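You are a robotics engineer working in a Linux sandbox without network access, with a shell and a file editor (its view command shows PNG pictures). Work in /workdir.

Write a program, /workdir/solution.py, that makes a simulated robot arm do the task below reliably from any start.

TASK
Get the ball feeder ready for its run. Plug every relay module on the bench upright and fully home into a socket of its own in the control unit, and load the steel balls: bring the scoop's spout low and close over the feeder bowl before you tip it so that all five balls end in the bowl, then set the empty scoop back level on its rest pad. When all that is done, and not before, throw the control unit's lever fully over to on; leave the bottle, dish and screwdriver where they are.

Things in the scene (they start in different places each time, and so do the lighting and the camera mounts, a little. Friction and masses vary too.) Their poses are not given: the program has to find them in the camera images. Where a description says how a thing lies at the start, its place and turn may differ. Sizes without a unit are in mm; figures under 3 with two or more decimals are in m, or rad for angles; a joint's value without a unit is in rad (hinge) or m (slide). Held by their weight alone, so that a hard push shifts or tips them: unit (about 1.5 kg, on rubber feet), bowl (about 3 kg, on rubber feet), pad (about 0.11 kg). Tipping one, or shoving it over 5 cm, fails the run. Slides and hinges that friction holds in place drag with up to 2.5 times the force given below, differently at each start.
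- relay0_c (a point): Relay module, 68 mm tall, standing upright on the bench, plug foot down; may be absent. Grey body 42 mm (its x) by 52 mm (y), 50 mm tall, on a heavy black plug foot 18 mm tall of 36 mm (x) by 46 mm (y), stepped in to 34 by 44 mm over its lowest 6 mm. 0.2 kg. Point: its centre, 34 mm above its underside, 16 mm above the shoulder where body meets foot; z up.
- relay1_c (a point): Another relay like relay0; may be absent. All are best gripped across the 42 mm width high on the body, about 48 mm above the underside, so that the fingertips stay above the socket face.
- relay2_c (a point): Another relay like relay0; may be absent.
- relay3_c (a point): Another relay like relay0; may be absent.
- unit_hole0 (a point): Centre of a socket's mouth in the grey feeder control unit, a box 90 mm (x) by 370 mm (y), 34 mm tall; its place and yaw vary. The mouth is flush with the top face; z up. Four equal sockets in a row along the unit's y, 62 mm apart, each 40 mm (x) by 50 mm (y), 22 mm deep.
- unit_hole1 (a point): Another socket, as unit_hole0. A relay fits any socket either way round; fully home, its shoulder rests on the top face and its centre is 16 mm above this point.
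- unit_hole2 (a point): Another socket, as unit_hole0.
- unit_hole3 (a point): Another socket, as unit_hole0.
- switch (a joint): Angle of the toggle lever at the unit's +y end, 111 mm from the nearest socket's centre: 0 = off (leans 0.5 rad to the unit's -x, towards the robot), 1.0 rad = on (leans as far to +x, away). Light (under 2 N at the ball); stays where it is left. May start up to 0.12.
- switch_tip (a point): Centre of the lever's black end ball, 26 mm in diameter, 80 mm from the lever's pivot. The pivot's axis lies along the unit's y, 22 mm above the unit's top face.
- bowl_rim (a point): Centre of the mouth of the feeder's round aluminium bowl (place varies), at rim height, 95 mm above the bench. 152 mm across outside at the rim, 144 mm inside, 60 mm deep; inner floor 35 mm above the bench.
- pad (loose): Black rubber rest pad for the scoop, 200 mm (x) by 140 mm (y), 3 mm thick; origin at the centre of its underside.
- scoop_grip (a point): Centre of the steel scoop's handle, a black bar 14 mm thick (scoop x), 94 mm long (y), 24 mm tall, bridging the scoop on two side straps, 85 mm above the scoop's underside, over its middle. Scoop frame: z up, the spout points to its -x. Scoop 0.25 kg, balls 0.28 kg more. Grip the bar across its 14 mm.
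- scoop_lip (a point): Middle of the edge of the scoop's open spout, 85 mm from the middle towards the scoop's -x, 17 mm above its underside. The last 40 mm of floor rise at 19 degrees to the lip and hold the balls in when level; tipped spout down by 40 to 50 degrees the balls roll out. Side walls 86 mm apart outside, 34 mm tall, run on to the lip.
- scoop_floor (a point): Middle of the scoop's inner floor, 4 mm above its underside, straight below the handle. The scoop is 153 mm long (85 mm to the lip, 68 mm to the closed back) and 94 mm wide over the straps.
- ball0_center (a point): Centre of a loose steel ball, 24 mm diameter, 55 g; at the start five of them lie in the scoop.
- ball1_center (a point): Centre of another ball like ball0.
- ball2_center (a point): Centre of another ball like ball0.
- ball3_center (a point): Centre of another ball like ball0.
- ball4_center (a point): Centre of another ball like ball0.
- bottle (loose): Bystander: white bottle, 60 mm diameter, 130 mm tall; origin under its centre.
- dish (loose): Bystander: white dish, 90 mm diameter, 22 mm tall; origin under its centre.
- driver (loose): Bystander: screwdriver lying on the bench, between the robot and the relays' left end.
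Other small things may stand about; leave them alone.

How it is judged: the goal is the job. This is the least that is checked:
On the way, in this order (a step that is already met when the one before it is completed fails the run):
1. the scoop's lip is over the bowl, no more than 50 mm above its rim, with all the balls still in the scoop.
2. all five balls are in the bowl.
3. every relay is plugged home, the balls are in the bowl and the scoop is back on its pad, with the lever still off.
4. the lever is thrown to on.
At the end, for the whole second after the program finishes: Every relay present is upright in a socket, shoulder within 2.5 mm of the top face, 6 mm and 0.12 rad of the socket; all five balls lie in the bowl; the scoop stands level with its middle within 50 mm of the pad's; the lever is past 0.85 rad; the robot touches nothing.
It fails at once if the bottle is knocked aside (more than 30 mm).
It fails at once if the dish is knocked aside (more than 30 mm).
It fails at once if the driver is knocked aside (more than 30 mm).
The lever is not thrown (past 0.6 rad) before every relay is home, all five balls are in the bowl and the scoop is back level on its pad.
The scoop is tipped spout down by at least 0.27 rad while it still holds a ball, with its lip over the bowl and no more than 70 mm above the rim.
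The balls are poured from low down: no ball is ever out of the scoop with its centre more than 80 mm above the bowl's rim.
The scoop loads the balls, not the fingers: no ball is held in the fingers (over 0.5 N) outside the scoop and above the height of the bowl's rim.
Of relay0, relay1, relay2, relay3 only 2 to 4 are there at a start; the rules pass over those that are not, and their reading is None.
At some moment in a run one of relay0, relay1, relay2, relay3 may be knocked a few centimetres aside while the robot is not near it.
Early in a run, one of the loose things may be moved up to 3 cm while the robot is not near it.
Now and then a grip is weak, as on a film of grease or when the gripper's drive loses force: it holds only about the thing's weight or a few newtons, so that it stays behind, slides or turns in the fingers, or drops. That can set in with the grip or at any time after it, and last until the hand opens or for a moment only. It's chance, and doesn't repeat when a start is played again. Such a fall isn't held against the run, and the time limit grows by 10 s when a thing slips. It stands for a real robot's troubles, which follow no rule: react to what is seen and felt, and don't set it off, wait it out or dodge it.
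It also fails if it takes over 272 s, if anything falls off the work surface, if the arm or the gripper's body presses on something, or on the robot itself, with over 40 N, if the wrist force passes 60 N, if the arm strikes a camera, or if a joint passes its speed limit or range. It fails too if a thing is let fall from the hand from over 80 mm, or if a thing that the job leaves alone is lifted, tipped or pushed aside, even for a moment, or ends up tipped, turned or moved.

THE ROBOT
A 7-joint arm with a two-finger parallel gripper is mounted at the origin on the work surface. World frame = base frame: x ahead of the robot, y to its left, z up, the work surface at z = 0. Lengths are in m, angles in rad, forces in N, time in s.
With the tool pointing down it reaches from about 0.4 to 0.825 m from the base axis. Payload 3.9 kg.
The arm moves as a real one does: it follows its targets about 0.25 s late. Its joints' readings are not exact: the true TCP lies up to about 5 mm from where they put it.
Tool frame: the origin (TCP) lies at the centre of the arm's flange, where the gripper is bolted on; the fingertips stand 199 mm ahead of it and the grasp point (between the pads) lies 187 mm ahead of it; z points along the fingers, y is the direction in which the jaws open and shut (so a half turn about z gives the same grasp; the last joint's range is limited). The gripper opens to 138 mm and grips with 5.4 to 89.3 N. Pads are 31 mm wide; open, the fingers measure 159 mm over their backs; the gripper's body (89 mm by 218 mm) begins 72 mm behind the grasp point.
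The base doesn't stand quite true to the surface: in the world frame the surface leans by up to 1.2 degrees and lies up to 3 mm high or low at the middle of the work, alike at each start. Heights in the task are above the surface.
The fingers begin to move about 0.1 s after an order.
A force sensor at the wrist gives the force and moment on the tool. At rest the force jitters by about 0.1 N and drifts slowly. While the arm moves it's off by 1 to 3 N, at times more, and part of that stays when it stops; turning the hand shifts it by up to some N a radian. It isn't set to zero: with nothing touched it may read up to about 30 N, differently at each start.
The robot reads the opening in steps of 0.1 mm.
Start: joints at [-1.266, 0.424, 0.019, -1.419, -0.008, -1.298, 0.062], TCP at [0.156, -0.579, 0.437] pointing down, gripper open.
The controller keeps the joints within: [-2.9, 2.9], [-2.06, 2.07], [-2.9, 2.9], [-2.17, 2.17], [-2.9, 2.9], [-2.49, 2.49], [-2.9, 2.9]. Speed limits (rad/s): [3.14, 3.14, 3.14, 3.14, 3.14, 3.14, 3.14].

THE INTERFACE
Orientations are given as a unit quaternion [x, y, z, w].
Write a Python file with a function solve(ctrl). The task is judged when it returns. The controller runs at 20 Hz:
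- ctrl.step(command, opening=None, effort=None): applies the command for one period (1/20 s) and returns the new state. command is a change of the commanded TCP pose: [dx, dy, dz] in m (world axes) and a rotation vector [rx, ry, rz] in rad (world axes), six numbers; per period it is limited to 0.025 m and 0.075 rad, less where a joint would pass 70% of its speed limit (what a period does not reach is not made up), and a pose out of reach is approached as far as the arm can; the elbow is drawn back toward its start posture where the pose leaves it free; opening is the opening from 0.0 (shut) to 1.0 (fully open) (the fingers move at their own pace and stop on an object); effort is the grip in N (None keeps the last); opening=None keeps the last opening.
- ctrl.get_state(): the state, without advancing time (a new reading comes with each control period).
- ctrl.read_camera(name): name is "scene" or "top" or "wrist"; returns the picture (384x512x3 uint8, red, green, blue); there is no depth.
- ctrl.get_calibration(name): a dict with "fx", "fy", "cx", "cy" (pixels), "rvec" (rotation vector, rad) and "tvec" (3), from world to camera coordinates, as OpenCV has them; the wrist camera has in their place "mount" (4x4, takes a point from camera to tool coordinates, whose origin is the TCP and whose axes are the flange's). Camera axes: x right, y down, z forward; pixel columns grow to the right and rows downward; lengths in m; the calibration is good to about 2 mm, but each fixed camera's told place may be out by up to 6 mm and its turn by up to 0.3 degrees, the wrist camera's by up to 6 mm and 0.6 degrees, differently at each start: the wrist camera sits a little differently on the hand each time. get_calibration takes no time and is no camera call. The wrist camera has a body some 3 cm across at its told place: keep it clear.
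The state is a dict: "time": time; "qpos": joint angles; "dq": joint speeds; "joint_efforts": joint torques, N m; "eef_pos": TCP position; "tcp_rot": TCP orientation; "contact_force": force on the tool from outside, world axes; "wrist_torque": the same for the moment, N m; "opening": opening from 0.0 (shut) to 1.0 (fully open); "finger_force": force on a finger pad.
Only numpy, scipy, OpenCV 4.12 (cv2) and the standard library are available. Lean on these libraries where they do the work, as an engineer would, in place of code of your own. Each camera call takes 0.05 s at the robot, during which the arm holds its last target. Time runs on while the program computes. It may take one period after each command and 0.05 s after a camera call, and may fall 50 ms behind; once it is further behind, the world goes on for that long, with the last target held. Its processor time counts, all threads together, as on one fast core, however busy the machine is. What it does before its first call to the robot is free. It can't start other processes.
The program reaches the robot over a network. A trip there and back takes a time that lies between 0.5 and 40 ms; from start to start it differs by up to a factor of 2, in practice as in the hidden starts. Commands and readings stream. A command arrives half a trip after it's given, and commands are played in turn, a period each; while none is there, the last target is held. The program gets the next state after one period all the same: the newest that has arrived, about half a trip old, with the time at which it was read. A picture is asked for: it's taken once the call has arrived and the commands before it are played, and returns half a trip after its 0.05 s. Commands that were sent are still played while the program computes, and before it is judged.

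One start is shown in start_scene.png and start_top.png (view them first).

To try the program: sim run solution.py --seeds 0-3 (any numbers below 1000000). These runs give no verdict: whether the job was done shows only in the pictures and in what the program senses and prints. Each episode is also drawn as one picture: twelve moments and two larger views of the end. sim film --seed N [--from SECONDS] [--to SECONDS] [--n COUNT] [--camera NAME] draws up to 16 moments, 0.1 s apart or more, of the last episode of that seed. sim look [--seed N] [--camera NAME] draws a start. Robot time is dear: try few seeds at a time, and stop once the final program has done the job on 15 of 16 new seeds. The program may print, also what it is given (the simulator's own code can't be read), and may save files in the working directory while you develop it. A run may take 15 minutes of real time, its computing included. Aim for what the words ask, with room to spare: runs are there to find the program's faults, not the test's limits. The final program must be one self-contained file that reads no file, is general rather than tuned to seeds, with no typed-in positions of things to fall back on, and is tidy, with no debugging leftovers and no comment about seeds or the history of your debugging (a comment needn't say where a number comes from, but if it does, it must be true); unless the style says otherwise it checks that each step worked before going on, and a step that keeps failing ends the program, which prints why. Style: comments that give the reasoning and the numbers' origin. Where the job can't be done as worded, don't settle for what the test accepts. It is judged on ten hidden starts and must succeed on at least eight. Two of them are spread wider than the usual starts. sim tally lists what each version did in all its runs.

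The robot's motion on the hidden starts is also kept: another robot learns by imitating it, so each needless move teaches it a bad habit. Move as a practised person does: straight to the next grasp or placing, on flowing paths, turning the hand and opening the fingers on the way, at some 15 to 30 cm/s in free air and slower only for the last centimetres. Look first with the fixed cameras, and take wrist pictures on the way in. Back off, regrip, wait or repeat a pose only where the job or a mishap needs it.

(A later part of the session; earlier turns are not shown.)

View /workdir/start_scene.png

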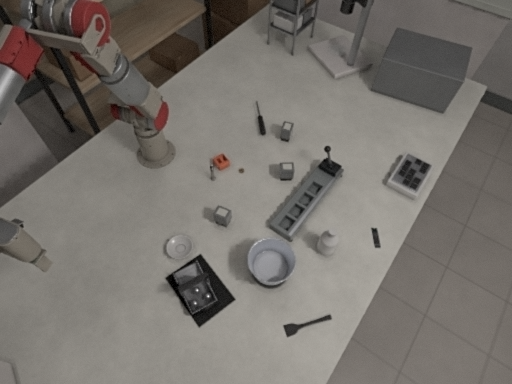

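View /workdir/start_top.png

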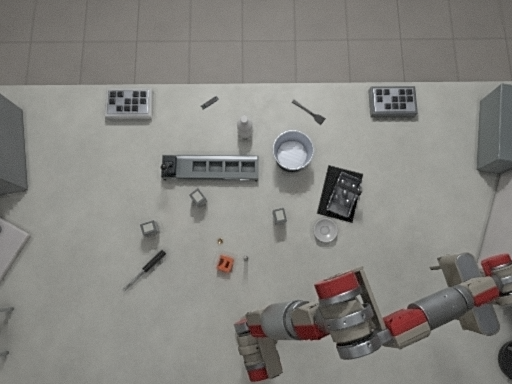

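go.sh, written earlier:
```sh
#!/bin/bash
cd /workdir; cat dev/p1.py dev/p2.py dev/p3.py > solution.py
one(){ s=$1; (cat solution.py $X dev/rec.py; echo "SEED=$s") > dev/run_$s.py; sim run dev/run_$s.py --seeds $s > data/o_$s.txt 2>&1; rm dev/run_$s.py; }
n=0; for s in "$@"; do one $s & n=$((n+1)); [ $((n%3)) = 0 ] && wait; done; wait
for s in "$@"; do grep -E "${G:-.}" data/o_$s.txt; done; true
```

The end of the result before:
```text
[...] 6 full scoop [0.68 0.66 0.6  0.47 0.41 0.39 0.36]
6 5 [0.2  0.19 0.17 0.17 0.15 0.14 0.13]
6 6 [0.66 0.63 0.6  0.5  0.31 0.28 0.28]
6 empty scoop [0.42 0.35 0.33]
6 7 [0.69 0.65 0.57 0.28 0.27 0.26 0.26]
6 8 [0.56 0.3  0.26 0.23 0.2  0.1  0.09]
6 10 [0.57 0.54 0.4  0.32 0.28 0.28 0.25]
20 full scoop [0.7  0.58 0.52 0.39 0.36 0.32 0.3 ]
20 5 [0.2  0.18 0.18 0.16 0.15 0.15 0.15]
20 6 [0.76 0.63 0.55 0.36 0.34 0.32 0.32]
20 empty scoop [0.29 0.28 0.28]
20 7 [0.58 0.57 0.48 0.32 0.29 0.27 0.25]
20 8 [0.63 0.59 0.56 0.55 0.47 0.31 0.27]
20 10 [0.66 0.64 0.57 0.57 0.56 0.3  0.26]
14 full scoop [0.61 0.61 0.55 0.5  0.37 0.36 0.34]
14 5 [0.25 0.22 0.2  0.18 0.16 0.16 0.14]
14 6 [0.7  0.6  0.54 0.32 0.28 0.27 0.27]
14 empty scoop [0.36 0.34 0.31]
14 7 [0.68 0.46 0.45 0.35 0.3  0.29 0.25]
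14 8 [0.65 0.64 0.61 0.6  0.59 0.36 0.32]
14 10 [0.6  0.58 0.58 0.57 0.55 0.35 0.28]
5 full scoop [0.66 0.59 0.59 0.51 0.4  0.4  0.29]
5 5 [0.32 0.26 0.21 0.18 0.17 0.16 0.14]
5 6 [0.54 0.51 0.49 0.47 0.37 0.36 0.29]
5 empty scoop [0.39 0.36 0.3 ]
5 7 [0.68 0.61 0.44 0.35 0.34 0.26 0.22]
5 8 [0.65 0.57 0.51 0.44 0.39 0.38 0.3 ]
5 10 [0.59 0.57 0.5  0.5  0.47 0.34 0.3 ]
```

```bash
cd /workdir; time G="seed.*ran|seed.*fail|peaks|home|set |lever|Plug|Load|Throw|Stop|rror|slid|balls|final|weak|ready|line" dev/go.sh 14 12 6 20 5 19
```

```text
seed 14: ran (51.51 s, 1.2 s of it while the program computed)
  peaks (forces smoothed over 0.04 s; joint_speed as a share of its limit): {'wrist_N': 13.22, 'joint_speed': 0.4}
    11.76 balls 1.0
    13.03 balls 3.0
    15.30 set [-0.0006  0.0005  0.0002] [-1.6094  1.104   6.2895]
    17.02 balls 5.0
    25.07 home [-0.0002  0.0002 -0.0031] [0.8876 0.3509 5.7339]
    The grip went weak: gripping afresh.
    34.56 home [-0.      0.0002  0.0021] [0.5757 0.0784 7.109 ]
    43.71 home [-0.0001  0.0003 -0.0037] [-0.1893  0.2475  4.1806]
    45.39 final 1.0 [0.921  0.9051]
    45.39 final 2.0 [0.9188 0.9106]
    45.39 final 3.0 [0.9229 0.9204]
    45.46 lever 0.0631 0.6792
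    50.13 lever 0.9904 0.9389
    The feeder is ready.
seed 12: ran (65.55 s, 1.45 s of it while the program computed)
  peaks (forces smoothed over 0.04 s; joint_speed as a share of its limit): {'wrist_N': 18.08, 'joint_speed': 0.45}
    12.19 balls 2.0
    13.28 balls 4.0
    15.86 set [-0.0008  0.0003  0.0004] [-1.3688  1.5451  6.5329]
    Loading the balls: the hand ran into something.
    18.71 balls 4.0
    21.68 set [-0.0004  0.0002 -0.0002] [0.3053 0.2106 3.6028]
    23.76 balls 5.0
    32.41 home [-0.0001  0.0004 -0.0022] [-0.3561 -0.4436  6.6165]
    40.40 home [-0.0001  0.0004 -0.003 ] [-0.5251  0.1501  5.2923]
    49.10 home [-0.0002  0.0004 -0.0029] [-0.4008  0.1414  6.4232]
    58.09 home [-0.0003 -0.0002  0.0024] [-0.3018 -0.1186  6.5647]
    59.54 final 0.0 [0.9139 0.9189]
    59.54 final 1.0 [0.9217 0.9194]
    59.54 final 2.0 [0.9293 0.9127]
    59.54 final 3.0 [0.9297 0.9288]
    Throwing the lever: the wrist camera does not show the control unit.
    59.69 lever 0.0664 0.7227
    64.17 lever 0.9678 0.9246
    The feeder is ready.
seed 6: ran (46.48 s, 1.17 s of it while the program computed)
  peaks (forces smoothed over 0.04 s; joint_speed as a share of its limit): {'wrist_N': 23.93, 'joint_speed': 0.45}
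    12.69 balls 3.0
    13.76 balls 4.0
    16.58 set [-0.0003  0.0003  0.0006] [-0.649  -0.1474  6.0941]
    18.90 balls 5.0
    25.90 home [-0.0002  0.0004 -0.0019] [-0.6478  1.465   6.2713]
    35.70 home [-0.0003  0.0002 -0.0028] [-0.1527 -0.0793  6.1913]
    37.54 final 2.0 [0.9094 0.9002]
    37.54 final 3.0 [0.9203 0.9108]
    37.62 lever 0.0528 0.6853
    Throwing the lever: the hand ran into something.
    40.33 lever 0.4552 0.4854
    45.11 lever 0.9736 0.853
    The feeder is ready.
seed 20: ran (44.59 s, 1.27 s of it while the program computed)
  peaks (forces smoothed over 0.04 s; joint_speed as a share of its limit): {'wrist_N': 13.23, 'joint_speed': 0.45}
    13.28 balls 1.0
    14.59 balls 3.0
    17.26 set [-0.0008  0.0001  0.0003] [-1.3952  0.337   5.6566]
    19.07 balls 5.0
    27.51 home [-0.0002  0.0003 -0.0034] [-0.1923  0.7494  4.5491]
    36.50 home [-0.      0.0004 -0.0022] [0.2487 0.7993 5.0545]
    38.43 final 2.0 [0.9391 0.9293]
    38.43 final 3.0 [0.9371 0.9293]
    38.50 lever 0.037 0.8128
    43.22 lever 1.0027 0.8783
    The feeder is ready.
seed 5: ran (61.21 s, 1.3 s of it while the program computed)
  peaks (forces smoothed over 0.04 s; joint_speed as a share of its limit): {'wrist_N': 13.85, 'joint_speed': 0.52}
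    13.03 balls 3.0
    14.51 balls 3.0
    17.03 set [-0.0007 -0.0002  0.0004] [-0.3518  0.4684  6.0216]
    18.91 balls 5.0
    27.06 home [-0.0002  0.0004 -0.0022] [-0.9201  0.9427  5.4823]
    35.57 home [-0.0001  0.0005 -0.0012] [0.2073 1.5232 5.3941]
    44.01 home [-0.0001  0.0005 -0.002 ] [-0.3657  0.6438  6.6031]
    53.55 home [-0.0001  0.0003 -0.0037] [0.6771 0.1036 4.8584]
    55.01 final 0.0 [0.9317 0.8788]
    55.01 final 1.0 [0.9323 0.9058]
    55.01 final 2.0 [0.9199 0.9003]
    55.01 final 3.0 [0.9269 0.9   ]
    Throwing the lever: the wrist camera does not show the control unit.
    55.16 lever 0.0284 0.783
    59.83 lever 0.9897 0.7754
    The feeder is ready.
seed 19: ran (44.09 s, 1.3 s of it while the program computed)
  peaks (forces smoothed over 0.04 s; joint_speed as a share of its limit): {'wrist_N': 17.44, 'joint_speed': 0.55}
    12.91 balls 3.0
    14.28 balls 5.0
    16.91 set [0.0017 0.0031 0.0004] [-2.1774  0.5052  5.7752]
    26.60 home [-0.0002  0.0003 -0.0022] [0.1528 0.2979 4.6171]
    36.04 home [-0.     -0.     -0.0007] [-0.4842  1.723   7.692 ]
    37.89 final 2.0 [0.9397 0.9307]
    37.89 final 3.0 [0.9347 0.9314]
    37.96 lever 0.0486 0.9334
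    42.73 lever 0.9877 0.9261
    The feeder is ready.

real	2m58.818s
user	0m0.189s
sys	0m0.081s
```

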